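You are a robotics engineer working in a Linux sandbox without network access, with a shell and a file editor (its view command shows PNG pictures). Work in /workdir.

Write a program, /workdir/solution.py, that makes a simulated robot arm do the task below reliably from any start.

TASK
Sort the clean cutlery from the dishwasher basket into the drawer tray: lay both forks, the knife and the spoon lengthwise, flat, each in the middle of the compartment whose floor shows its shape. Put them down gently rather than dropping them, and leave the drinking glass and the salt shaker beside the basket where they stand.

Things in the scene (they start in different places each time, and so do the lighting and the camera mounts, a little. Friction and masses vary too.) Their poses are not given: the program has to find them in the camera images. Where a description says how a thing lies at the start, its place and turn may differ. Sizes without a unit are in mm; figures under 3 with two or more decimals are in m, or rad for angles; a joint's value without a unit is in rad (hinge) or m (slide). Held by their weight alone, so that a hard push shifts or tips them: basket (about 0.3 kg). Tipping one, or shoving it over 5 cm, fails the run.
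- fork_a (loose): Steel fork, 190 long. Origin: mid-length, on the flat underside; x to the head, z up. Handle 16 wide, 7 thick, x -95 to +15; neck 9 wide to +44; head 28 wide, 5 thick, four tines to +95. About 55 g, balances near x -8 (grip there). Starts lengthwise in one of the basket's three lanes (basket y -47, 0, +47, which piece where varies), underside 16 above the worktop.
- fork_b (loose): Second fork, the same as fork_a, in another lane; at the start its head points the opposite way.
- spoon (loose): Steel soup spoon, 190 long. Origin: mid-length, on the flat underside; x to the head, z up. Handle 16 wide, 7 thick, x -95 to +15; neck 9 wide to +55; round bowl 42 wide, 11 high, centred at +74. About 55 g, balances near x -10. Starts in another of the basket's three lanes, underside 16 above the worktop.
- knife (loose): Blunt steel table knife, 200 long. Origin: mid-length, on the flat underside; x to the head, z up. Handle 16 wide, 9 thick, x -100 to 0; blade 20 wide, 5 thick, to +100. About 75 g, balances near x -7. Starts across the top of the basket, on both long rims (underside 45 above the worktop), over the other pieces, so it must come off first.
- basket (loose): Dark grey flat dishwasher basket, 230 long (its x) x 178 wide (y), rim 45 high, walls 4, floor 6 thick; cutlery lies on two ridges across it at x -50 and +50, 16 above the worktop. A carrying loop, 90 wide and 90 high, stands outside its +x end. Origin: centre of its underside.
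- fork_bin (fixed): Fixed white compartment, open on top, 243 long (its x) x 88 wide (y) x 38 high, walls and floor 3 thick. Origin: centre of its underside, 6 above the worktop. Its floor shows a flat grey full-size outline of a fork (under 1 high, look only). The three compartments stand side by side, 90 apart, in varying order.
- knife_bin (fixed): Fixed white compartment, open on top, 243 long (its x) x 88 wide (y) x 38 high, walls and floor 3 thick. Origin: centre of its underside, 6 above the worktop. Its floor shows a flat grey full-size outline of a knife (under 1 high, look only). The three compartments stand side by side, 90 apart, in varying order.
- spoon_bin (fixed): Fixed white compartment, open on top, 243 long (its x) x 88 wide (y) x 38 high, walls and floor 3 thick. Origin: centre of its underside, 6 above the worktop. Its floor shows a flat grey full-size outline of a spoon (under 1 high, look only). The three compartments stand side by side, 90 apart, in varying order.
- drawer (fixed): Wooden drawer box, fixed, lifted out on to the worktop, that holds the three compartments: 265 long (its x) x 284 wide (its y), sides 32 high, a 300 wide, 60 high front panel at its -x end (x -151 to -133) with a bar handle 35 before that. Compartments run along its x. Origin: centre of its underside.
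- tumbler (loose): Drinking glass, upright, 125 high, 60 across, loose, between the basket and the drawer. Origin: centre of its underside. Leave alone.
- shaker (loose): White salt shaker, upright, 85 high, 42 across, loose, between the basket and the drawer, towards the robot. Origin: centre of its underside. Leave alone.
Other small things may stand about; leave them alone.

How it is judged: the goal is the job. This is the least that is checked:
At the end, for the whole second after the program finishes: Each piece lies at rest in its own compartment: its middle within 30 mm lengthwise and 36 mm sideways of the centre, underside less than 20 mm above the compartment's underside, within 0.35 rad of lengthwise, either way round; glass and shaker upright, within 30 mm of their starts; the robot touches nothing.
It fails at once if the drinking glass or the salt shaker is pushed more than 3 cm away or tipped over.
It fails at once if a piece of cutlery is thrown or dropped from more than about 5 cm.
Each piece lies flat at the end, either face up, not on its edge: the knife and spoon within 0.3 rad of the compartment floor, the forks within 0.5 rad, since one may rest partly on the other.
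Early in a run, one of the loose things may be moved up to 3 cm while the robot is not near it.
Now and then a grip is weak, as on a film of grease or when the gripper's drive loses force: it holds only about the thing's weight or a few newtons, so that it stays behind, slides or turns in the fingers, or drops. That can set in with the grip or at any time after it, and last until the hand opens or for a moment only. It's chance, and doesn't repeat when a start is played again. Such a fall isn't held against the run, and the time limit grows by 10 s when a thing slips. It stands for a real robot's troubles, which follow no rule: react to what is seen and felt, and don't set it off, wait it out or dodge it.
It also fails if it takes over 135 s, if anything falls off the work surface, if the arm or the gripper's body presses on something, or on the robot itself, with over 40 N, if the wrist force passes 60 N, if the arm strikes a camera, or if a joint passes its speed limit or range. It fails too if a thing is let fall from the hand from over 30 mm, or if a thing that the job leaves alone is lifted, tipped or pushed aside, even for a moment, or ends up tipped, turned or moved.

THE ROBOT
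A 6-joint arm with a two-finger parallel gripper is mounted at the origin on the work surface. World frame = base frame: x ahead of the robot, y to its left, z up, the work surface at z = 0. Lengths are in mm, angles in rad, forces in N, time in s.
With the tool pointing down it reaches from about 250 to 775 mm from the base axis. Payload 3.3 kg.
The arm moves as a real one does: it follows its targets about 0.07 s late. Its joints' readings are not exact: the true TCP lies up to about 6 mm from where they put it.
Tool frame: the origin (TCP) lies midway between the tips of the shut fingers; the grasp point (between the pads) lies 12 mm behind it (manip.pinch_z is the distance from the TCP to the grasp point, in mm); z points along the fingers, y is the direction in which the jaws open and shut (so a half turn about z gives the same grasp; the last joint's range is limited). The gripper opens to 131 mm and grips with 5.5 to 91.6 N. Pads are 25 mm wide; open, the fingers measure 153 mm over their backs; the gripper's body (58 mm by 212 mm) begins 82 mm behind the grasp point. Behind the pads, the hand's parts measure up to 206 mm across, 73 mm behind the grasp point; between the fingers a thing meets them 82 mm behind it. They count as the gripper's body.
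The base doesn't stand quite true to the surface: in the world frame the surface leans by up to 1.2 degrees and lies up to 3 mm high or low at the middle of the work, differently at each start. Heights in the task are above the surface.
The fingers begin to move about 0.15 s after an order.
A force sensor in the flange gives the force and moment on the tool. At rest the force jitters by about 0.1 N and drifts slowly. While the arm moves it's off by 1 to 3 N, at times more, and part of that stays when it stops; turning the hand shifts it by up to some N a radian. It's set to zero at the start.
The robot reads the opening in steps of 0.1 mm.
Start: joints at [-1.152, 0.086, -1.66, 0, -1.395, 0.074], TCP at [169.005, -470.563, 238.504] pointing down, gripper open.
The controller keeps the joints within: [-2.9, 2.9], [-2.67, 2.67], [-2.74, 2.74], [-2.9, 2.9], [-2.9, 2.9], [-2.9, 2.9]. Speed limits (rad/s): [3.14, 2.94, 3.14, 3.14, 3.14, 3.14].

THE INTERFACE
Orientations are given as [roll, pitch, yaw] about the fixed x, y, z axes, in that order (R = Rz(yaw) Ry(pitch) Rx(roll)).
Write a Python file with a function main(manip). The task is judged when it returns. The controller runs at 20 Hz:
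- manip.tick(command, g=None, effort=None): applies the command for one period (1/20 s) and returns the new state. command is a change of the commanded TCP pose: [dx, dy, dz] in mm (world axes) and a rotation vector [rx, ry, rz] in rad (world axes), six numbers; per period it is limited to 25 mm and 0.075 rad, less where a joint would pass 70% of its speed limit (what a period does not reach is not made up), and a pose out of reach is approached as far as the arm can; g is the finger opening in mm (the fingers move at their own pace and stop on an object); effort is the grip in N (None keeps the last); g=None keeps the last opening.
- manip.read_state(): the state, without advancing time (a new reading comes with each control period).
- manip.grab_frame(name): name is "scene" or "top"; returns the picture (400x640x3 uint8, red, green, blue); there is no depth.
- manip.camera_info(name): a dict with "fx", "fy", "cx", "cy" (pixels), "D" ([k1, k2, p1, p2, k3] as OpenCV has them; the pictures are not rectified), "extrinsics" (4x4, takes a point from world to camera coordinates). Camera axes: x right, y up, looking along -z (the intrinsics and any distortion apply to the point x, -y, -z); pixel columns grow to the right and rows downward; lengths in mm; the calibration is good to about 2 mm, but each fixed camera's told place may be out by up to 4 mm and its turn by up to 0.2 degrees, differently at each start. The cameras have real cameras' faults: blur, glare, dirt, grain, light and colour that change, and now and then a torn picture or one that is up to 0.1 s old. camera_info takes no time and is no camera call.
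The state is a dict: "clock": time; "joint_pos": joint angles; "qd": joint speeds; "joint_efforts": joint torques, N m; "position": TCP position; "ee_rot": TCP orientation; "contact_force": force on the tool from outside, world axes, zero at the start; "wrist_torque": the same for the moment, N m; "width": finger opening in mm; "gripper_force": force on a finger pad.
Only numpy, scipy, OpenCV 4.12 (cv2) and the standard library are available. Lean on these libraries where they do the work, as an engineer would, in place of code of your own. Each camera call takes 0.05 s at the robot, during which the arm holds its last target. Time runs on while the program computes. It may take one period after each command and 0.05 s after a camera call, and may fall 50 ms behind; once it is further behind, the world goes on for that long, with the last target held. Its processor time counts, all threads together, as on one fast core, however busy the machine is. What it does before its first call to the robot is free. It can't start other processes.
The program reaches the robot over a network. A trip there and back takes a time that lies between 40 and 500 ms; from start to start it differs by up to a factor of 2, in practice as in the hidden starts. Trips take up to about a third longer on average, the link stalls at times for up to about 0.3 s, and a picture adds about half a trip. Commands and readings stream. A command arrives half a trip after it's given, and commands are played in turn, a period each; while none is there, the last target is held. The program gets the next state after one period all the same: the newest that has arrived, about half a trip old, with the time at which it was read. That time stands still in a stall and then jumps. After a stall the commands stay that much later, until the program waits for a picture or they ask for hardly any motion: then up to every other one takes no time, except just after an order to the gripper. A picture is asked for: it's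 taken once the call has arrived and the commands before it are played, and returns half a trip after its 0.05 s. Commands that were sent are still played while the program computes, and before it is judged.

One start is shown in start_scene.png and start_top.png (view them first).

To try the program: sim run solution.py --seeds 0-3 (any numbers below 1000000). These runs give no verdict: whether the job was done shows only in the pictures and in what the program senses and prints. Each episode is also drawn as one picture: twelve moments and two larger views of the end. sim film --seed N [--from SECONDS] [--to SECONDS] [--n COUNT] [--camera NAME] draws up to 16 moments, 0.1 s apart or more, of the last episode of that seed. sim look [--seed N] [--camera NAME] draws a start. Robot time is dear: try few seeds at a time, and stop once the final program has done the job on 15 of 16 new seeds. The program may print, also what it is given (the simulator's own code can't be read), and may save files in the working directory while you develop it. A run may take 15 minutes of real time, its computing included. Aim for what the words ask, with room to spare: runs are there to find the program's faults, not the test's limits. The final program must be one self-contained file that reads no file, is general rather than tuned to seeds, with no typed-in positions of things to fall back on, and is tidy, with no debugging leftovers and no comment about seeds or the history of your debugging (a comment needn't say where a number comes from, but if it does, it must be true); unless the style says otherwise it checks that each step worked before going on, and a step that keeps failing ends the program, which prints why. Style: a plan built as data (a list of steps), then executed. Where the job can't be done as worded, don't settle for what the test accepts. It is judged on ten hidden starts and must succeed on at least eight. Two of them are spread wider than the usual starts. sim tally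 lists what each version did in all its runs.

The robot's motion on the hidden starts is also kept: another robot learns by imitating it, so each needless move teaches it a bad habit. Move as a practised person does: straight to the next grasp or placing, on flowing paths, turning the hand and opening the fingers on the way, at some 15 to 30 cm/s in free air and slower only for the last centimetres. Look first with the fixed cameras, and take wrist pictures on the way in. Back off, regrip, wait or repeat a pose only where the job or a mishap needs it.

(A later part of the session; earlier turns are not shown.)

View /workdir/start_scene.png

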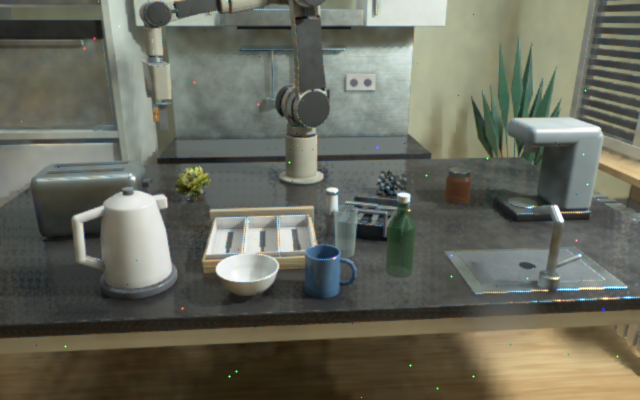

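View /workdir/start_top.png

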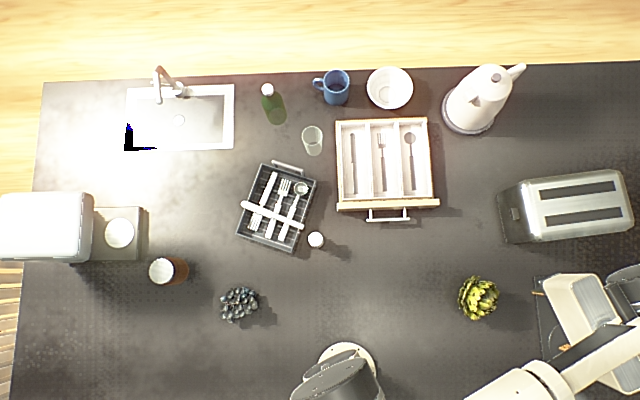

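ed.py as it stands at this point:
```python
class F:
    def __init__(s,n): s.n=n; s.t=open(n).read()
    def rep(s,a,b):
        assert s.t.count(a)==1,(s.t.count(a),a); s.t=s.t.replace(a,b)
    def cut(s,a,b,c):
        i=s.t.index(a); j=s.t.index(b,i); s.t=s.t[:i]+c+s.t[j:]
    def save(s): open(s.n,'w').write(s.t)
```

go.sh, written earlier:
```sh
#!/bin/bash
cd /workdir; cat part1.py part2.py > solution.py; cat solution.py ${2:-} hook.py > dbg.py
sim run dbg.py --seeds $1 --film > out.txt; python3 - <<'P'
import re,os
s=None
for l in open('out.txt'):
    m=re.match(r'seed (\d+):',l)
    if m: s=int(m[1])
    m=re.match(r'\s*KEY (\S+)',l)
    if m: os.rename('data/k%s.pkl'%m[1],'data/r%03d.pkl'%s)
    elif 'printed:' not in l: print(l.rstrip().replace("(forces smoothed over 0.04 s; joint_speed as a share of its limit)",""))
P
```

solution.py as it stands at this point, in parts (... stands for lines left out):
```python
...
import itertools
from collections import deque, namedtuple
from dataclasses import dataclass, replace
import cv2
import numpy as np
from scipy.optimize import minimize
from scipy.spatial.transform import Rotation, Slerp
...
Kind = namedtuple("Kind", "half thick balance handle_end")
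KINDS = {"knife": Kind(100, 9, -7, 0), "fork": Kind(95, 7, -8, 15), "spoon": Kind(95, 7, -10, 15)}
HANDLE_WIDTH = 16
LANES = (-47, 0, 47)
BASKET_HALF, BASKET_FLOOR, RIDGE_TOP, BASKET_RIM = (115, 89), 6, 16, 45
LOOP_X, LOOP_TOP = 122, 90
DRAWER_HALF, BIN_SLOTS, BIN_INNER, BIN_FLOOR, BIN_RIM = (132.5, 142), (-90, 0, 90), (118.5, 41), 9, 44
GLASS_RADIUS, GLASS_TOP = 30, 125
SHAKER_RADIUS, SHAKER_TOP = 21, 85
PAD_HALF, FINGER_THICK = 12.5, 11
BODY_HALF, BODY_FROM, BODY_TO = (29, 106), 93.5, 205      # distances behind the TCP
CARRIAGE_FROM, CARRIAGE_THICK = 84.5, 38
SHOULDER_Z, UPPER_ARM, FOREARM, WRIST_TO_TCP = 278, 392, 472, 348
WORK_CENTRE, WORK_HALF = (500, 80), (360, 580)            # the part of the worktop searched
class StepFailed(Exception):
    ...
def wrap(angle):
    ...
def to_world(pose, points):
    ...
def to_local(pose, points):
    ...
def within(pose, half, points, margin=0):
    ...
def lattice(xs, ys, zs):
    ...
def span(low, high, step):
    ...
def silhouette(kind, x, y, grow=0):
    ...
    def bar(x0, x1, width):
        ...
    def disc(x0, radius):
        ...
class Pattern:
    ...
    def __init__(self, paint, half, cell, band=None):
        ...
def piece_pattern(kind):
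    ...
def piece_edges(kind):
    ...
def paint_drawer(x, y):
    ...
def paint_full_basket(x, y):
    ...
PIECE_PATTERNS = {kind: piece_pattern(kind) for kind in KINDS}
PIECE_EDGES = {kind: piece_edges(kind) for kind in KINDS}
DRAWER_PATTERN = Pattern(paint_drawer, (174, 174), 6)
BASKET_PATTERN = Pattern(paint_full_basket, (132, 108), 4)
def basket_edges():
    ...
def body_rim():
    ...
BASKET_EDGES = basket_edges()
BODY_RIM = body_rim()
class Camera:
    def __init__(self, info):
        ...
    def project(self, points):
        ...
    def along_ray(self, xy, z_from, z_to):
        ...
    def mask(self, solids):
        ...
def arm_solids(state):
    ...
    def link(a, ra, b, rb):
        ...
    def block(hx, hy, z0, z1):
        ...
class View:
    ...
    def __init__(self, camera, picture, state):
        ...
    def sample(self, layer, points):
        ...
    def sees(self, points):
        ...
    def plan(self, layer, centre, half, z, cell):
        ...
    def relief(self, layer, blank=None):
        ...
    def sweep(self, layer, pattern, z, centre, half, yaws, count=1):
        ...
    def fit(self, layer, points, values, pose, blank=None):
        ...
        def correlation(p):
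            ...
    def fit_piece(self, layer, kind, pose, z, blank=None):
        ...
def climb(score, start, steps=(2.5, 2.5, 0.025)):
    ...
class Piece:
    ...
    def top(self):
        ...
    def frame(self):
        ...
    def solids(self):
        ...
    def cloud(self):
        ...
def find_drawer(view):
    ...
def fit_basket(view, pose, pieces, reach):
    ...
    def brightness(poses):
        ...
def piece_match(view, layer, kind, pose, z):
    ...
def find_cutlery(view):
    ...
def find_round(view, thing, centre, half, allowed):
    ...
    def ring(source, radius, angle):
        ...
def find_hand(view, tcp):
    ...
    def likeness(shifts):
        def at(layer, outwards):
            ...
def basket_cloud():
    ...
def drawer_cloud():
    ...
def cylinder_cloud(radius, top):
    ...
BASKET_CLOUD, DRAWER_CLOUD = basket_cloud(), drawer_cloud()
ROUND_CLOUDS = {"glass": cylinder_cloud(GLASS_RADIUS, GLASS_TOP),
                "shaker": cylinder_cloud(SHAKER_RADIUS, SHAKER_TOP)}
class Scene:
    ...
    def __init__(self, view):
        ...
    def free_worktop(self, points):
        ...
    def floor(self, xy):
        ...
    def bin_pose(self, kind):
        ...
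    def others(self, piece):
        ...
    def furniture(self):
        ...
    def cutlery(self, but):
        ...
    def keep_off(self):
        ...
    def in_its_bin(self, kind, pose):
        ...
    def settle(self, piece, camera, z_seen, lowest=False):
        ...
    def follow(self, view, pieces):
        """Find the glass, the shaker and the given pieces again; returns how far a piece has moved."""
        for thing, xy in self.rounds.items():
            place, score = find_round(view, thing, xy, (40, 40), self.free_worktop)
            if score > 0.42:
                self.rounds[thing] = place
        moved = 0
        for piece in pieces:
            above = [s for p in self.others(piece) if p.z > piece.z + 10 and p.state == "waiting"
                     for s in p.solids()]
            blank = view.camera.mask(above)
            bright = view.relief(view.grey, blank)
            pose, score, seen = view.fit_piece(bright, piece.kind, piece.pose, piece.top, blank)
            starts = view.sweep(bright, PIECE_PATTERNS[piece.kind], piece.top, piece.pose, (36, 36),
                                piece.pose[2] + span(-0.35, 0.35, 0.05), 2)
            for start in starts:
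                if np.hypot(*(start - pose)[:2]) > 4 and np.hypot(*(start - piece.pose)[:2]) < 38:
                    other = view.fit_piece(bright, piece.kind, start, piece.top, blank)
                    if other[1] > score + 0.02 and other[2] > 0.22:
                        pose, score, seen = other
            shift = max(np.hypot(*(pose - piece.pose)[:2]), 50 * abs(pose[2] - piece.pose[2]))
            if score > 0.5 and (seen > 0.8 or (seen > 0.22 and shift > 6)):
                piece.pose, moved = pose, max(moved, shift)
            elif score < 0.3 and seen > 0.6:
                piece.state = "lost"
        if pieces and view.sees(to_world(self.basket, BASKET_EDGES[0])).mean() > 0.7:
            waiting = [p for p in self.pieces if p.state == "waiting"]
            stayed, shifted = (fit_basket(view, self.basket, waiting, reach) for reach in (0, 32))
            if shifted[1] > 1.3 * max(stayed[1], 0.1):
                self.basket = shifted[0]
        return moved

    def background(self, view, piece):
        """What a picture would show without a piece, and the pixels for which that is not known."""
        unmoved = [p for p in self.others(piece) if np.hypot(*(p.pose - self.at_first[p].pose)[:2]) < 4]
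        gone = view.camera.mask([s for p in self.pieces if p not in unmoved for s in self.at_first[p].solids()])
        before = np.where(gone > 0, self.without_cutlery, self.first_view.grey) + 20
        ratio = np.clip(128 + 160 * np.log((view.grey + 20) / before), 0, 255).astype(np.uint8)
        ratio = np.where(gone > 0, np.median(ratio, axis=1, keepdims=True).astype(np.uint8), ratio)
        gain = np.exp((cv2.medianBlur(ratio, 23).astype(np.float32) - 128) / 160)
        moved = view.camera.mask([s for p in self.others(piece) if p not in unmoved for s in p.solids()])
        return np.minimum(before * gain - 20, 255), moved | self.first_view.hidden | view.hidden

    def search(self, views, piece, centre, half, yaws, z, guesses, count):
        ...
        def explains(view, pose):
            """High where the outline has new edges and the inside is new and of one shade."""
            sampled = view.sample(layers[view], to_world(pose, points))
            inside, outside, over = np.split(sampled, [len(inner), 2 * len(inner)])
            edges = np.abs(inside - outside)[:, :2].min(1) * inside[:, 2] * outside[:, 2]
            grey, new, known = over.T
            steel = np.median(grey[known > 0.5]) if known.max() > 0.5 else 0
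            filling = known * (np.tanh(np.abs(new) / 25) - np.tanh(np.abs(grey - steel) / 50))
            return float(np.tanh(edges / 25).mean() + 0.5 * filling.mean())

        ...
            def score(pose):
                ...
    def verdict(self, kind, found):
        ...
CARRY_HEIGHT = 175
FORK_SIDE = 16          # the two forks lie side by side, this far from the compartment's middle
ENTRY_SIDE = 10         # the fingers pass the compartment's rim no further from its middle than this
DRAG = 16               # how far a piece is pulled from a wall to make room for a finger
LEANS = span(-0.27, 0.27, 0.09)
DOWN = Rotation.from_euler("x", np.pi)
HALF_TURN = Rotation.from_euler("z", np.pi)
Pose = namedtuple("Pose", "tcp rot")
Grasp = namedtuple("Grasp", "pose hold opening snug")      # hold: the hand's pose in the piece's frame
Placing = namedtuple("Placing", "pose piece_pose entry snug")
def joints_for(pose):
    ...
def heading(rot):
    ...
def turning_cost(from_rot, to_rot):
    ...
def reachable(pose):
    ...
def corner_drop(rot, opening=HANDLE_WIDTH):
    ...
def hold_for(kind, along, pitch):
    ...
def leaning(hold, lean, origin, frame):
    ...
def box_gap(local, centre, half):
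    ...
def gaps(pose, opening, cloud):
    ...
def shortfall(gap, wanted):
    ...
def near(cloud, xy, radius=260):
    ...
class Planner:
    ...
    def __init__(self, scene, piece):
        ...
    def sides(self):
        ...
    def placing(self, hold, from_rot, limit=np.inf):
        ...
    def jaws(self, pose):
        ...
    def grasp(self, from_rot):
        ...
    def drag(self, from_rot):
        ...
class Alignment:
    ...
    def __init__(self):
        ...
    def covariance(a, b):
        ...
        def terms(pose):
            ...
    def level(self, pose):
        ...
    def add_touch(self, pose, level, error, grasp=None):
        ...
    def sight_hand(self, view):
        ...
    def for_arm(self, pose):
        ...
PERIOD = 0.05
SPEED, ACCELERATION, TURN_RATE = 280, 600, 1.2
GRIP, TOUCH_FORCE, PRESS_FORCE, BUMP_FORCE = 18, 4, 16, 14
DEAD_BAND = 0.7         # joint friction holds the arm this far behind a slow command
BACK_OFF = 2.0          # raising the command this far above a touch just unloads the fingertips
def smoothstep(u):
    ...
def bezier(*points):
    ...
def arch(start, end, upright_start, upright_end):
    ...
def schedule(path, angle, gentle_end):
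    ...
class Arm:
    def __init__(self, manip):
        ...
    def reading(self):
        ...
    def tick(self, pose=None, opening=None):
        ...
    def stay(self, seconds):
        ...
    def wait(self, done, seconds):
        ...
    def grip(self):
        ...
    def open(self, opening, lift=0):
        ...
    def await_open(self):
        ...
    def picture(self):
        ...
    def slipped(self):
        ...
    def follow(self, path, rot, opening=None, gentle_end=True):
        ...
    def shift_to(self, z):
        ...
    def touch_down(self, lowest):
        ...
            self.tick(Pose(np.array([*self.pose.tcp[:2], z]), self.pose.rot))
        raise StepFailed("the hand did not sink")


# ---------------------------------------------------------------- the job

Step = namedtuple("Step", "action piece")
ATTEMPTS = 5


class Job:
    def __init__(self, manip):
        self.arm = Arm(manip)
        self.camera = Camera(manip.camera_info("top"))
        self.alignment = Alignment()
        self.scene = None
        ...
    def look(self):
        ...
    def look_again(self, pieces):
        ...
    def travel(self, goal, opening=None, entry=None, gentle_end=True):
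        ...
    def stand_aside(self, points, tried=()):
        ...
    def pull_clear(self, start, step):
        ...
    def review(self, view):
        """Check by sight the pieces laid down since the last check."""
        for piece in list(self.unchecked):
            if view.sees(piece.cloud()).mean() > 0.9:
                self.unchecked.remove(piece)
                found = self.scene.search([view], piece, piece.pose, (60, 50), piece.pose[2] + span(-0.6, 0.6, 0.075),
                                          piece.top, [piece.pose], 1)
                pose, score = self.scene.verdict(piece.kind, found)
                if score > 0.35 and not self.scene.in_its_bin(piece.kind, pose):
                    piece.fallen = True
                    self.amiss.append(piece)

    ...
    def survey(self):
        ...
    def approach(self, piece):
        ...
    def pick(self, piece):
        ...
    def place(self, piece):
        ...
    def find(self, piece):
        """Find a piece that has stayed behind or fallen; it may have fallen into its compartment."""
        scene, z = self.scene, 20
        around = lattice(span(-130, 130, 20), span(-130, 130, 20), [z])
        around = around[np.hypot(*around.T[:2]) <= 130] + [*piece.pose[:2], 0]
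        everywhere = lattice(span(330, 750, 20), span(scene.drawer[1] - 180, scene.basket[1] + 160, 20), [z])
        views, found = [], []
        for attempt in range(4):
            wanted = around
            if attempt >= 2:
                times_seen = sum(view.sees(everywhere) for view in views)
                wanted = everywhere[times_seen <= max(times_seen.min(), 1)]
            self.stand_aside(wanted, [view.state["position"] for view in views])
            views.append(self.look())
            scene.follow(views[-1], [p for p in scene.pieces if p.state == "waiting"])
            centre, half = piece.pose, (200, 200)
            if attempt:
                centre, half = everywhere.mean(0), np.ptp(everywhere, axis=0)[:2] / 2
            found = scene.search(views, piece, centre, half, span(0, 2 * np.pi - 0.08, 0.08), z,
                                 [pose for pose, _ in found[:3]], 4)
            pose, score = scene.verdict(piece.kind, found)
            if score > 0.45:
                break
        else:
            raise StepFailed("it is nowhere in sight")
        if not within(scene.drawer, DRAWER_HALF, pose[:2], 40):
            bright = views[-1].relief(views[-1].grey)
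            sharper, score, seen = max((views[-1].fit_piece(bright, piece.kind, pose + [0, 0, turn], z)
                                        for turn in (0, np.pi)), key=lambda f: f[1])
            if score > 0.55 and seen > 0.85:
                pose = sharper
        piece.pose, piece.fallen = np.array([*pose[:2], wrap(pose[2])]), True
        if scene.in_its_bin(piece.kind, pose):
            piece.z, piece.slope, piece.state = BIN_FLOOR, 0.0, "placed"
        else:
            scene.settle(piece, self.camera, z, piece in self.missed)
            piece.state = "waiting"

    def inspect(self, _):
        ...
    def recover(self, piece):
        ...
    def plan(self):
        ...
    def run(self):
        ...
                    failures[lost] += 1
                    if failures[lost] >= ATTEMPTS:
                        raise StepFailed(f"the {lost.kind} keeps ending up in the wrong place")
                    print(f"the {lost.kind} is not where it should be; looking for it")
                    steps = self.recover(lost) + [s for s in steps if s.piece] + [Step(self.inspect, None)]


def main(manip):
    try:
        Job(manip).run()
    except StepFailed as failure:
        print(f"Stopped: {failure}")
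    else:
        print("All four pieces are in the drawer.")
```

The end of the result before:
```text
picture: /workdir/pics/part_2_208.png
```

```bash
cd /workdir && sim film --seed 208 --from 58 --to 76 --n 4 --camera top; python3 -c "
import cv2,glob
im=cv2.imread('pics/part_3_208.png'); print(im.shape)"
```

View /workdir/pics/part_3_208.png

```text
picture: /workdir/pics/part_3_208.png
(900, 1200, 3)
```

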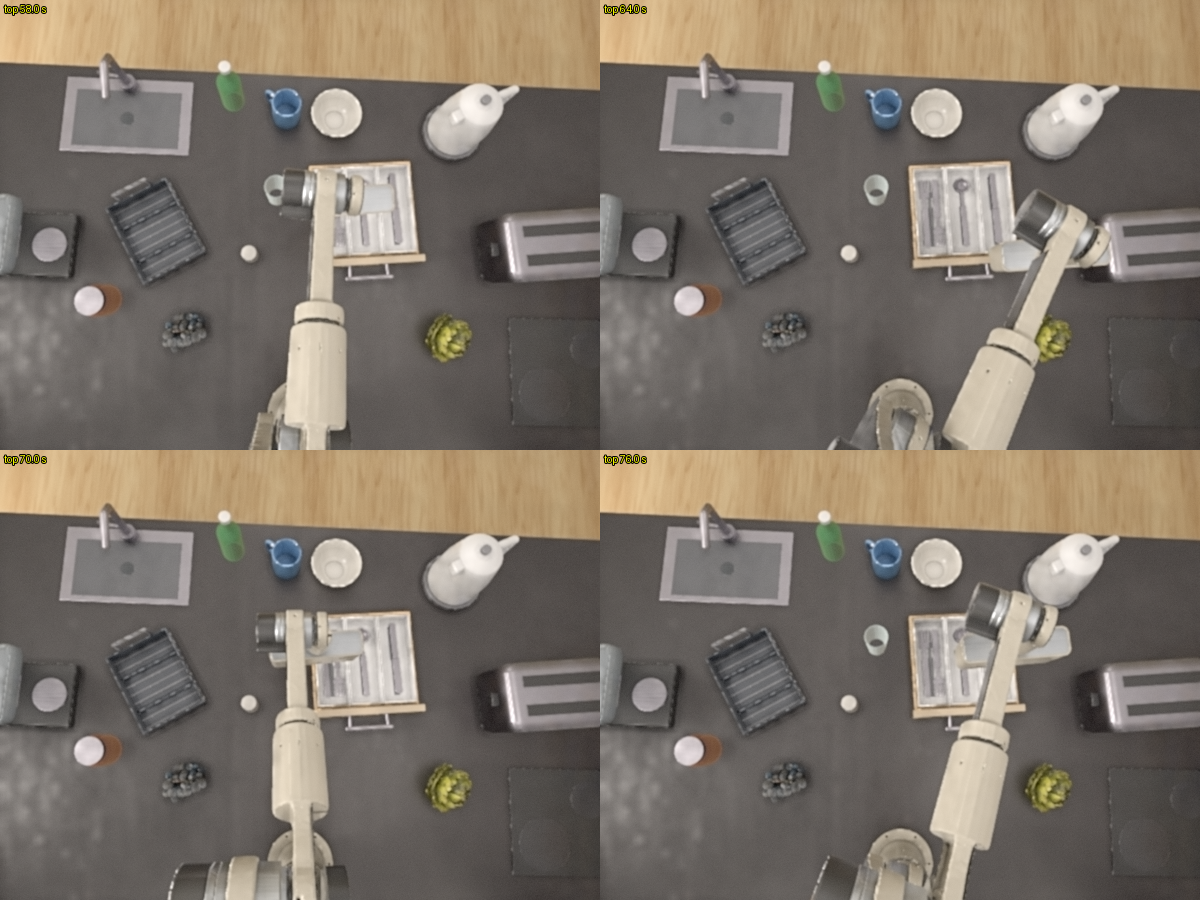

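```bash
cd /workdir && python3 -c "
import cv2,numpy as np
im=cv2.imread('pics/part_3_208.png'); a=im[150:290,890:1030]; b=im[600:740,890:1030]
cv2.imwrite('v.png',cv2.resize(np.hstack([a,b]),None,fx=6,fy=6,interpolation=cv2.INTER_LANCZOS4))"; cat rp.py
```

View /workdir/v.png

```text
from util import *
from solution import *
np.set_printoptions(precision=2,suppress=True,linewidth=200)
def replay(s):
    L=pickle.load(open('data/r%03d.pkl'%s,'rb')); cam=Camera(L['info']); P=L['pics']
    n=sum(p['pieces'] is None for p in P)
    sc=Scene(View(cam,np.mean([p['im'] for p in P[n-2:n]],0),P[0]['state']))
    def at(i):
        p=P[i]
        for q,(k,pose,z,sl,st) in zip(sc.pieces,p['pieces']): q.pose,q.z,q.slope,q.state=pose.copy(),z,sl,st
        return View(cam,p['im'],dict(p['state'],position=p['tcp'],ee_rot=p['rot']))
    return L,sc,at,range(n,len(P))
```

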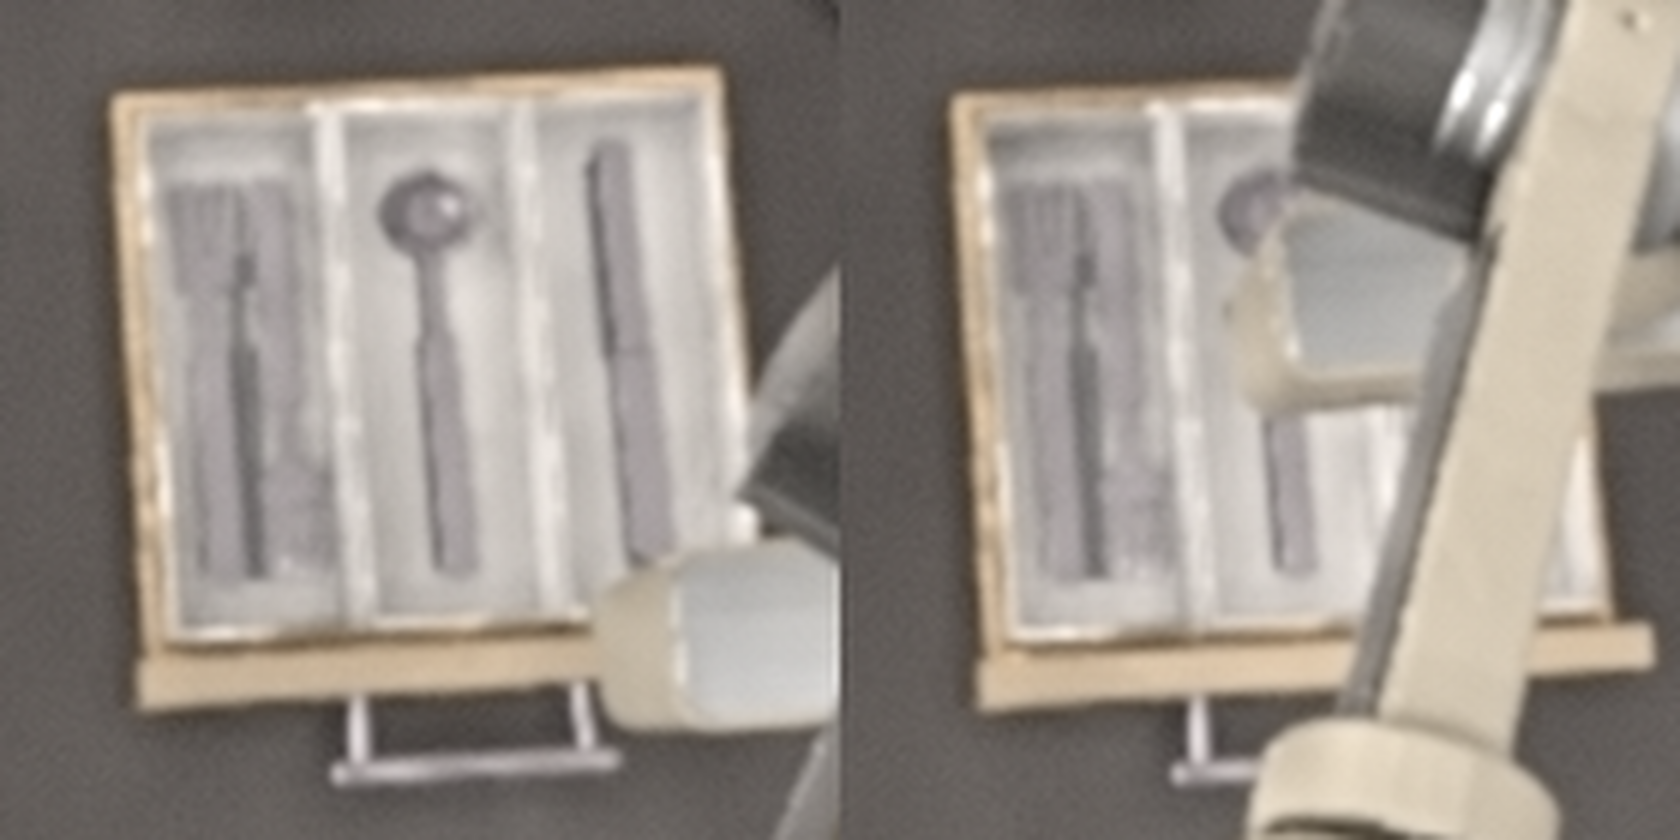

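```bash
cd /workdir && ./go.sh 208-208
```

```text
seed 208: ran (114.91 s, 5.54 s of it while the program computed)
  peaks : {'wrist_N': 23.13, 'joint_speed': 0.44}
      1.6 grasp knife tcp [445.3 368.3  43. ] along -16 tilt 0.00 open 50 snug 0
      6.2 grasp knife tcp [445.3 368.3  43. ] along -16 tilt 0.00 open 50 snug 0
     17.5   touch 5.2 in 5.2s w 15.9
     18.7 grasp spoon tcp [456.5 396.6  14. ] along -10 tilt 0.00 open 36 snug 0
     25.8   touch 8.3 in 2.9s w 36.5
     32.1   touch 6.9 in 1.2s w 15.7
     33.4 grasp fork tcp [503.6 372.6  14. ] along -8 tilt 0.00 open 36 snug 0
     43.2   touch 6.8 in 1.6s w 15.9
     44.4 grasp fork tcp [429.3 434.8  15.4] along -8 tilt 0.12 open 36 snug 0
     54.7   touch 8.0 in 1.7s w 15.7
    the fork is not where it should be; looking for it
     62.7 found fork [504.4 -26.5] yaw -3.02 z 44 slope 0.00 waiting
     62.8 no grasp
     73.1   touch None in 7.9s w 0.5
    pick fork: it lay too close to something and had to be pulled clear; trying again
     78.8 found fork [565.5 -20.8] yaw 0.05 z 44 slope 0.00 waiting
     79.0 no grasp
     87.3   touch 41.7 in 5.9s w 0.5
    pick fork: it lay too close to something and had to be pulled clear; trying again
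     91.6 found fork [564.8 -21.3] yaw -3.02 z 44 slope 0.00 waiting
     91.9 no grasp
    100.8   touch None in 7.0s w 0.5
    pick fork: it lay too close to something and had to be pulled clear; trying again
    103.9 found fork [564.3 -20.8] yaw 0.05 z 44 slope 0.00 waiting
    104.0 no grasp
    112.0   touch 41.7 in 5.9s w 0.5
    Stopped: pick fork: it lay too close to something and had to be pulled clear
    levels -247:-3.8 397:2.3 -160:-2.1 -85:-2.2 -54:-2.5
    hand 368:[0.3 1. ] 367:[0.5 1.8] -248:[0.1 0.9] 395:[-0.6  1.5] -161:[0.1 0.7] 371:[0.7 2.2] -86:[ 1.  -0.1] 433:[1.  2.7] -217:[-0.2  1.2] -274:[-0.4 -0.5] -274:[1.  1.2] 178:[0.4 0.6] 291:[0.3 1.5] -217:[-0.7  1.1] -217:[-0.6  0.3]
seed 208 drawn, picture: /workdir/pics/film_65_208.png
1 run
```

```bash
cd /workdir && cat > t17.py <<'E'
from rp import *
import sys
L,sc,at,I=replay(208)
ims=[]
P=to_world(sc.drawer,lattice(np.arange(190,-190,-.8),np.arange(190,-190,-.8),[14])).reshape(475,475,3)
for i in list(I)[8:12]:
    v=at(i); p=sc.pieces[3]; st=p.state
    bg,unk=sc.background(v,p)
    f=lambda a:cv2.remap(np.clip(a,0,255).astype('u1'),v.camera.project(P),None,cv2.INTER_CUBIC)
    ims.append(np.vstack([f(v.grey),f(128+2*(v.grey-bg)*(1-unk))]))
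    print(i,st,p.pose)
    if st=='placed':
        for pose,s in sc.search([v],p,p.pose,(60,50),p.pose[2]+span(-.6,.6,.075),p.top,[p.pose],1): print('  ',to_local(sc.bin_pose('fork'),pose[:2]),round(s,2))
    # global shift
    a,b=sc.first_view.grey,v.grey; m=(1-(v.hidden|sc.first_view.hidden)).astype('u1')
    _,w=cv2.findTransformECC(a,b,np.eye(2,3,dtype='f4'),cv2.MOTION_EUCLIDEAN,(3,30,1e-4),m,3); print(w.round(3).ravel())
cv2.imwrite('v.png',np.hstack(ims))
E
python3 t17.py
```

View /workdir/v.png

```text
10 placed [531.99 -53.45   0.09]
   [43.12 43.06] 0.52
   [43.11 42.15] 0.48
   [43.45 42.09] 0.47
   [43.15 45.94] 0.44
   [-0.63 17.38] 0.25
   [-0.79 12.7 ] 0.09
[ 1.    0.   -0.02 -0.    1.    0.09]
11 lost [531.99 -53.45   0.09]
[ 1.    0.   -0.   -0.    1.    0.08]
12 lost [531.99 -53.45   0.09]
[ 1.    0.   -0.04 -0.    1.    0.08]
13 lost [504.41 -26.53  -3.02]
[ 1.    0.   -0.02 -0.    1.    0.08]
```

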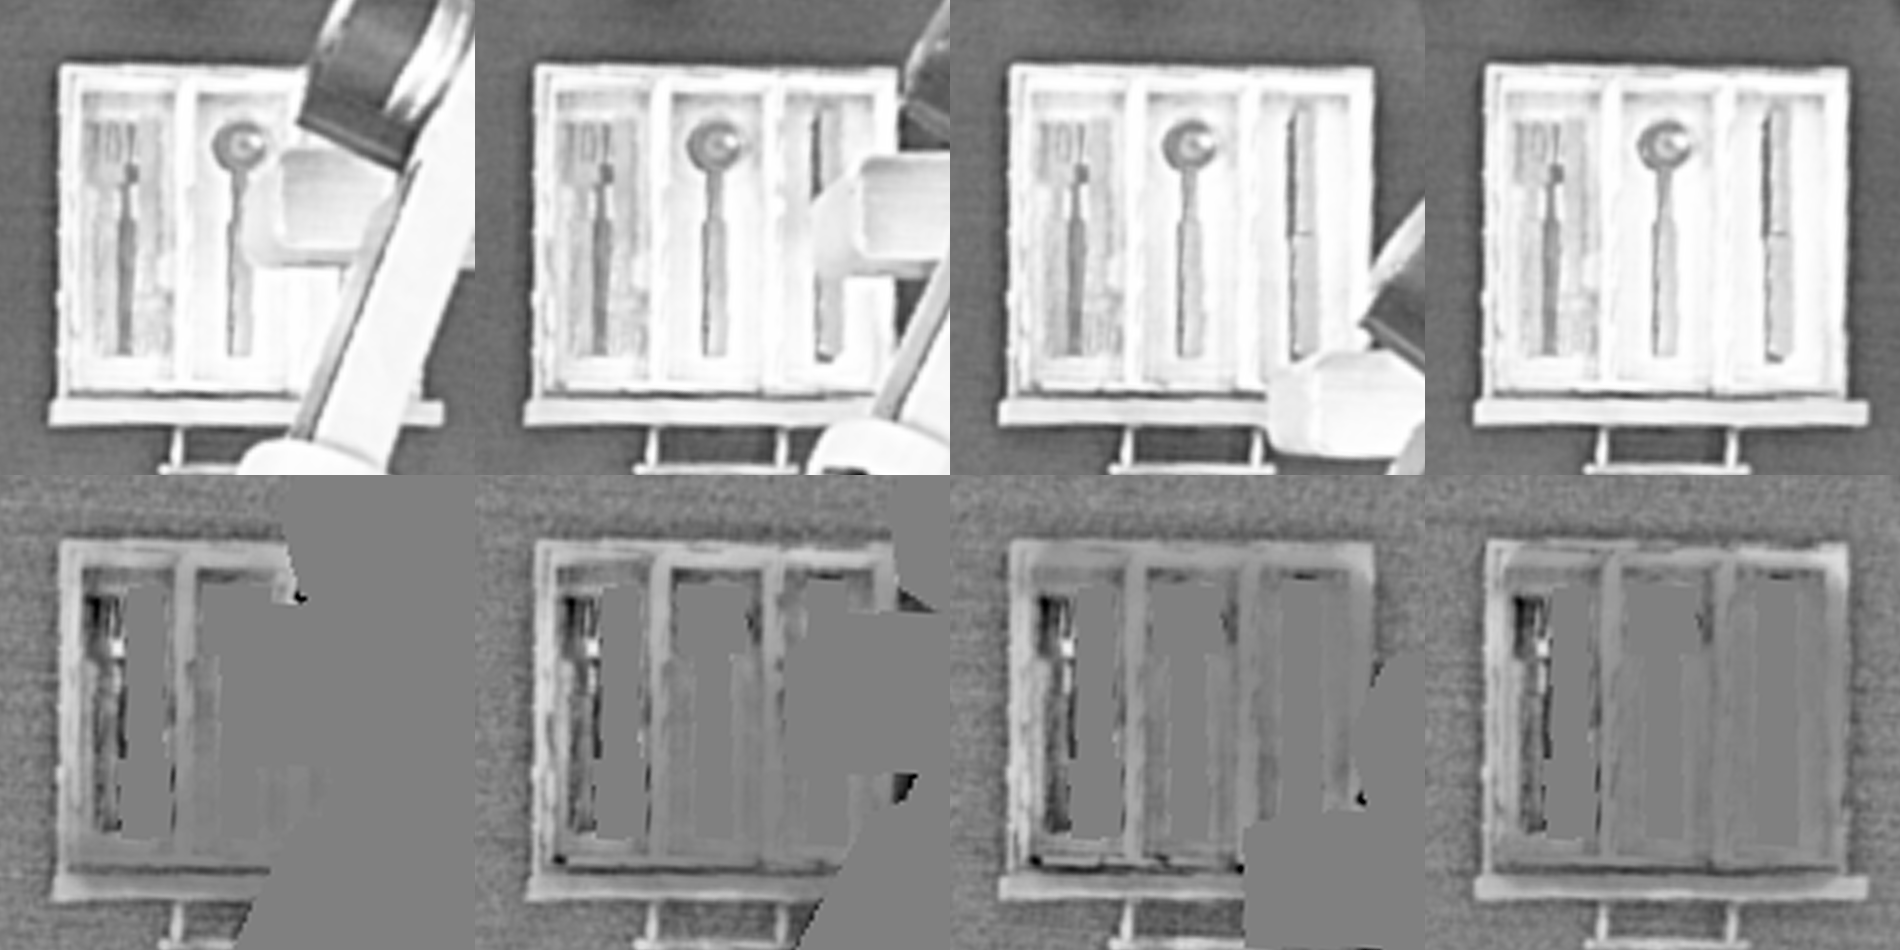

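```bash
cd /workdir && ls t*.py data/r*.pkl; for f in t10.py t11.py t13.py t14.py; do echo "## $f"; head -c 1500 $f; done
```

```text
data/r000.pkl
data/r001.pkl
data/r002.pkl
data/r003.pkl
data/r004.pkl
data/r005.pkl
data/r006.pkl
data/r007.pkl
data/r008.pkl
data/r009.pkl
data/r010.pkl
data/r011.pkl
data/r012.pkl
data/r013.pkl
data/r014.pkl
data/r015.pkl
data/r016.pkl
data/r017.pkl
data/r018.pkl
data/r019.pkl
data/r020.pkl
data/r208.pkl
t1.py
t10.py
t11.py
t12.py
t13.py
t14.py
t15.py
t16.py
t17.py
t2.py
t3.py
t4.py
t5.py
t6.py
t7.py
t8.py
t9.py
## t10.py
from rp import *
log,pics=pickle.load(open('data/exp1.pkl','rb')); d=load(7); cam=Camera(d['top_info'])
sc=Scene(View(cam,np.mean(d['top'][:2],0),d['state'])); k=sc.pieces[0]; k.pose=sc.bin_pose('knife')+[0,0,np.pi]; k.z=9; k.state='placed'
for i in (4,5):
    v=View(cam,pics[i][0],pics[i][2]); f=sc.search([v],k,k.pose,(60,50),k.pose[2]+span(-.6,.6,.075),k.top,[k.pose],1)
    print([(to_local(k.pose,p[:2]).round(),round(s,2),sc.in_its_bin('knife',p)) for p,s in f])
## t11.py
from rp import *
import time
for s,i,k in ((9,8,2),(10,4,0),(10,6,0),(10,8,0),(1,4,0)):
    L,sc,at,I=replay(s); v=at(i); p=sc.pieces[k]; t=time.process_time()
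    f=sc.search([v],p,p.pose,(200,200),span(0,6.2,.08),20,[],4); print(s,i,time.process_time()-t,[(a,round(b,2)) for a,b in f[:4]])
    p.pose=f[0][0]; p.fallen=True; sc.settle(p,v.camera,20); P=Planner(sc,p); t=time.process_time(); g=P.grasp(DOWN); print('   ',to_local(sc.drawer,p.pose[:2]),p.z,g and (g.hold.tcp,g.opening,g.snug),time.process_time()-t)
    if g is None: print(P.drag(DOWN))
## t13.py
from rp import *
ims=[]
for s in (14,19,15):
    L,sc,at,I=replay(s); k=sc.pieces[0]; p0=k.pose.copy()
    for i in (1,I[0],I[1]):
        v=at(max(i,2)); P=to_world(p0,lattice(np.arange(-40,40,.45),[0],[52])[:,None]*[0,0,1]+np.stack(np.meshgrid(np.arange(-130,130,.45),np.arange(40,-40,-.45),[0]),-1)[:,:,0])
        im=cv2.remap(L['pics'][i]['im'],v.camera.project(P),None,cv2.INTER_CUBIC)
        for x in (-100,0,100): cv2.line(im,(int((x+130)/.45),60),(int((x+130)/.45),118),(255,0,0),1)
        ims.append(im)
cv2.imwrite('v.png',np.vstack([np.hstack(ims[i:i+3]) for i in range(0,9,3)])[...,::-1])
## t14.py
import sys
from rp import *
ims=[]
for s in map(int,sys.argv[1:]):
    L,sc,at,I=replay(s); p=sc.pieces[0]; o=[]
    b0=fit_basket(sc.first_view,sc.basket,sc.pieces,0)[0]
    for i in I:
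        v=at(i)
        if v.sees(to_world(sc.basket,BASKET_EDGES[0])).mean()>.8: o.append((i,(fit_basket(v,sc.basket,[q for q in sc.pieces if q.state=='waiting'],0)[0]-b0)*[1,1,100]))
    print(s,o)
    for i in (I[-2],I[-1]):
        v=at(i); d=v.grey-sc.first_view.grey; d[v.hidden>0]=0; ims.append(cv2.resize((128+3*d)[60:320,100:480],None,fx=1.25,fy=1.25))
cv2.imwrite('v.png',np.vstack([np.hstack(ims[i:i+4]) for i in range(0,len(ims),4)]).clip(0,255).astype('u1'))
```

```bash
cd /workdir && cat > t18.py <<'E'
from rp import *
from multiprocessing import Pool
def one(s):
    try: L,sc,at,I=replay(s)
    except Exception as e: return []
    out=[]
    for i in I:
        v=at(i)
        for k,p in enumerate(sc.pieces):
            if s==208 and k==3 and i>10: p.pose=np.array([531.99,-53.45,.09]); p.state='placed'; p.z=9
        for k,p in enumerate(sc.pieces):
            if p.state=='placed' and v.sees(p.cloud()).mean()>.9:
                f=sc.search([v],p,p.pose,(60,50),p.pose[2]+span(-.6,.6,.075),p.top,[p.pose],1)
                good=max([b for a,b in f if sc.in_its_bin(p.kind,a)],default=-1); bad=max([b for a,b in f if not sc.in_its_bin(p.kind,a)],default=-1)
                out.append((s,i,k,good,bad))
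    return out
R=np.array(sum(Pool(8).map(one,[*range(0,21),208]),[]))
print(len(R),'good pct',np.percentile(R[:,3],[1,10,50,90]),'bad pct',np.percentile(R[:,4],[50,90,99]))
print(R[np.argsort(-R[:,4])[:12]])
for s,i,k in ((9,8,2),(10,4,0),(10,6,0),(10,8,0),(1,4,0)):
    L,sc,at,I=replay(s); v=at(i); p=sc.pieces[k]
    f=sc.search([v],p,p.pose,(200,200),span(0,6.2,.08),20,[],4); b=f[0][0]
    print(s,i,b,round(f[0][1],2),'next',max([round(c,2) for a,c in f if np.hypot(*(a-b)[:2])>40],default=None))
E
time python3 t18.py
cat > e33.py <<'E'
from ed import F
f=F('part2.py')
f.rep('''        before = np.where(gone > 0, self.without_cutlery, self.first_view.grey) + 20
''','''        same = ((gone | self.first_view.hidden | view.hidden) == 0)[::3, ::3]
        then, now = (np.sort(v.grey[::3, ::3][same])[::50] for v in (self.first_view, view))
        relit = np.interp(np.arange(256), then, now).astype(np.float32)
        before = relit[np.where(gone > 0, self.without_cutlery, self.first_view.grey).round().astype(np.uint8)] + 20
''')
f.save()
E
python3 e33.py; cat part1.py part2.py > solution.py; python3 t18.py
```

```text
261 good pct [0.06 0.23 0.47 0.7 ] bad pct [-0.09  0.33  0.51]
[[ 10.    14.     0.     0.6    0.61]
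 [  6.     5.     0.     0.63   0.56]
 [208.    10.     3.     0.25   0.52]
 [ 19.    10.     0.     0.66   0.51]
 [  2.     9.     2.     0.47   0.47]
 [208.    16.     3.     0.28   0.47]
 [ 16.    10.     1.     0.51   0.47]
 [ 20.     5.     0.     0.62   0.46]
 [208.    15.     3.     0.3    0.45]
 [208.    11.     3.     0.3    0.44]
 [ 10.    19.     0.     0.52   0.43]
 [ 10.    17.     0.     0.58   0.42]]
9 8 [541.88 153.62   5.58] 1.01 next 0.08
10 4 [499.81 -51.93   3.  ] 0.46 next -0.4
10 6 [501.26 -35.1    6.14] 0.62 next -0.0
10 8 [623.64 -87.58   4.63] -0.27 next -0.36
1 4 [454.43 332.55   2.11] 0.76 next -0.33
261 good pct [0.06 0.23 0.46 0.7 ] bad pct [-0.1   0.3   0.49]
[[ 10.    14.     0.     0.59   0.61]
 [  6.     5.     0.     0.62   0.55]
 [208.    10.     3.     0.26   0.51]
 [ 16.    10.     1.     0.52   0.47]
 [208.    16.     3.     0.29   0.47]
 [ 20.     5.     0.     0.59   0.46]
 [  2.     9.     2.     0.46   0.46]
 [208.    15.     3.     0.31   0.45]
 [ 10.    19.     0.     0.51   0.44]
 [208.    11.     3.     0.31   0.43]
 [ 10.    17.     0.     0.59   0.41]
 [208.    10.     2.     0.2    0.4 ]]
9 8 [542.04 153.52   5.58] 1.01 next -0.14
10 4 [499.77 -51.91   3.  ] 0.47 next -0.38
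10 6 [501.2  -35.11   6.14] 0.62 next -0.01
10 8 [621.67 -87.42   4.68] -0.24 next -0.33
1 4 [454.44 332.55   8.39] 0.76 next -0.34

real	0m25.198s
user	1m10.661s
sys	0m0.747s
```

```bash
cd /workdir && cp part2.py part2_tone.py && cat > e34.py <<'E'
import sys
from ed import F
f=F('part2_tone.py'); f.n='part2.py'
a,tone=sys.argv[1],int(sys.argv[2])
f.rep('''            edges = np.abs(inside - outside)[:, :2].min(1) * inside[:, 2] * outside[:, 2]
''','''            step, new_step = (inside - outside)[:, :2].T
            edges = np.minimum(np.abs(step), np.abs(new_step) - %s * np.abs(step - new_step))
            edges = edges.clip(0) * inside[:, 2] * outside[:, 2]
'''%a)
if not tone: f.cut('        same = ((gone','        ratio = np.clip','        before = np.where(gone > 0, self.without_cutlery, self.first_view.grey) + 20\n')
f.save()
E
for a in "0.3 1" "0.3 0" "0.5 0"; do echo "== $a"; python3 e34.py $a; cat part1.py part2.py > solution.py; python3 t18.py; done
```

```text
== 0.3 1
261 good pct [0.01 0.21 0.44 0.67] bad pct [-0.26  0.18  0.46]
[[10.   14.    0.    0.52  0.59]
 [ 6.    5.    0.    0.56  0.54]
 [12.    5.    0.    0.67  0.49]
 [20.    5.    0.    0.57  0.45]
 [16.   10.    1.    0.5   0.42]
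 [10.   13.    0.    0.47  0.39]
 [10.   19.    0.    0.47  0.38]
 [10.   17.    0.    0.58  0.37]
 [20.    9.    0.    0.54  0.36]
 [19.    9.    2.    0.58  0.34]
 [16.    8.    1.    0.42  0.33]
 [10.   18.    2.    0.6   0.33]]
9 8 [541.95 153.55   5.58] 1.0 next -0.26
10 4 [499.37 -52.05   3.  ] 0.44 next -0.44
10 6 [503.49 -35.25   6.13] 0.55 next -0.27
10 8 [621.08 -94.67   4.69] -0.33 next -0.38
1 4 [454.35 332.53   8.39] 0.76 next -0.42
== 0.3 0
261 good pct [0.01 0.21 0.44 0.68] bad pct [-0.24  0.17  0.46]
[[10.   14.    0.    0.52  0.59]
 [ 6.    5.    0.    0.61  0.55]
 [ 3.    5.    0.    0.69  0.48]
 [20.    5.    0.    0.61  0.44]
 [16.   10.    1.    0.49  0.41]
 [10.   17.    0.    0.56  0.4 ]
 [20.    9.    0.    0.55  0.37]
 [19.    9.    2.    0.59  0.35]
 [10.   19.    0.    0.46  0.34]
 [16.    8.    1.    0.41  0.33]
 [12.   10.    0.    0.68  0.31]
 [12.    8.    0.    0.67  0.3 ]]
9 8 [541.95 153.56   5.58] 1.01 next 0.05
10 4 [499.37 -52.05   3.  ] 0.44 next -0.45
10 6 [503.68 -35.3    6.13] 0.55 next -0.27
10 8 [621.04 -94.6    4.69] -0.37 next -0.39
1 4 [454.43 332.55   2.11] 0.76 next -0.41
== 0.5 0
261 good pct [-0.    0.19  0.42  0.64] bad pct [-0.27  0.14  0.45]
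[[10.   14.    0.    0.51  0.58]
 [ 6.    5.    0.    0.6   0.54]
 [13.    5.    0.    0.73  0.47]
 [20.    5.    0.    0.61  0.44]
 [10.   13.    0.    0.48  0.41]
 [10.   11.    0.    0.47  0.41]
 [20.    9.    0.    0.55  0.39]
 [16.   10.    1.    0.48  0.38]
 [10.   17.    0.    0.55  0.38]
 [ 2.    9.    2.    0.44  0.36]
 [19.    9.    2.    0.56  0.33]
 [16.    8.    1.    0.38  0.29]]
9 8 [541.74 153.51   5.58] 1.01 next 0.04
10 4 [499.26 -52.21   9.28] 0.43 next -0.47
10 6 [503.78 -35.19   6.13] 0.51 next -0.26
10 8 [326.71 -21.19   6.08] -0.39 next -0.41
1 4 [454.43 332.55   2.11] 0.76 next -0.41
```

```bash
cd /workdir && python3 e34.py 0.3 0 && cat > e35.py <<'E'
from ed import F
f=F('part2.py')
f.rep('''            """High where the outline has new edges and the inside is new and of one shade."""
''','''            """High where the outline has new edges and the inside is new and of one shade.

            A change of light makes old edges look a little new, so a share of them is taken off.
            """
''')
f.rep("            if score > 0.45:\n                break","            if score > 0.42:\n                break")
f.cut("def main(manip):","    else:\n        print(\"All",'''def main(manip):
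    job = Job(manip)
    try:
        job.run()
    except StepFailed as failure:
        job.arm.shift_to(max(job.arm.pose.tcp[2], CARRY_HEIGHT))
        print(f"Stopped: {failure}")
''')
f.save()
E
python3 e35.py; cat part1.py part2.py > solution.py; tail -12 solution.py; echo "print(R[R[:,0]==208]); D=R[R[:,4]>.25]; print(D[np.argsort(D[:,3]-D[:,4])[:6]])" >> t18.py; python3 t18.py | tail -42
sim film --seed 210 --from 17 --to 42 --n 16 --camera top; sim film --seed 207 --from 42 --to 48 --n 4 --camera top
```

```text
                    steps = self.recover(lost) + [s for s in steps if s.piece] + [Step(self.inspect, None)]


def main(manip):
    job = Job(manip)
    try:
        job.run()
    except StepFailed as failure:
        job.arm.shift_to(max(job.arm.pose.tcp[2], CARRY_HEIGHT))
        print(f"Stopped: {failure}")
    else:
        print("All four pieces are in the drawer.")
 [19.    9.    2.    0.59  0.35]
 [10.   19.    0.    0.46  0.34]
 [16.    8.    1.    0.41  0.33]
 [12.   10.    0.    0.68  0.31]
 [12.    8.    0.    0.67  0.3 ]]
9 8 [541.95 153.56   5.58] 1.01 next 0.05
10 4 [499.37 -52.05   3.  ] 0.44 next -0.45
10 6 [503.68 -35.3    6.13] 0.55 next -0.27
10 8 [621.04 -94.6    4.69] -0.37 next -0.39
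1 4 [454.43 332.55   2.11] 0.76 next -0.41
[[208.     5.     0.     0.54  -0.4 ]
 [208.     7.     0.     0.62  -0.18]
 [208.     7.     1.     0.34  -0.04]
 [208.     9.     0.     0.62  -0.25]
 [208.     9.     1.     0.36  -1.  ]
 [208.     9.     2.     0.24  -0.32]
 [208.    10.     2.     0.17   0.2 ]
 [208.    10.     3.     0.22   0.29]
 [208.    11.     1.     0.34  -1.  ]
 [208.    11.     2.     0.18   0.17]
 [208.    11.     3.     0.26   0.25]
 [208.    12.     1.     0.39  -1.  ]
 [208.    12.     2.     0.26   0.13]
 [208.    12.     3.     0.31   0.21]
 [208.    13.     0.     0.63  -0.18]
 [208.    13.     1.     0.36  -1.  ]
 [208.    13.     2.     0.18   0.05]
 [208.    13.     3.     0.25   0.12]
 [208.    14.     0.     0.65  -0.17]
 [208.    14.     1.     0.39  -1.  ]
 [208.    14.     2.     0.24   0.08]
 [208.    14.     3.     0.26   0.2 ]
 [208.    15.     2.     0.25   0.15]
 [208.    15.     3.     0.26   0.25]
 [208.    16.     2.     0.2    0.19]
 [208.    16.     3.     0.25   0.3 ]]
[[ 10.    14.     0.     0.52   0.59]
 [208.    10.     3.     0.22   0.29]
 [208.    16.     3.     0.25   0.3 ]
 [208.    15.     3.     0.26   0.25]
 [  6.     5.     0.     0.61   0.55]
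 [ 16.    10.     1.     0.49   0.41]]
picture: /workdir/pics/part_4_210.png
picture: /workdir/pics/part_5_207.png
```

```bash
cd /workdir && python3 - <<'E'
from ed import F
f=F('part2.py')
f.rep("if score > 0.35 and not self.scene.in_its_bin","if score > CLEARLY_SEEN and not self.scene.in_its_bin")
f.rep("            if score > 0.42:\n                break","            if score > CLEARLY_SEEN:\n                break")
f.rep("ATTEMPTS = 5\n","ATTEMPTS = 5\nCLEARLY_SEEN = 0.42     # the least score of Scene.search that is acted on\n")
f.save()
E
cat part1.py part2.py > solution.py
```

View /workdir/pics/part_4_210.png

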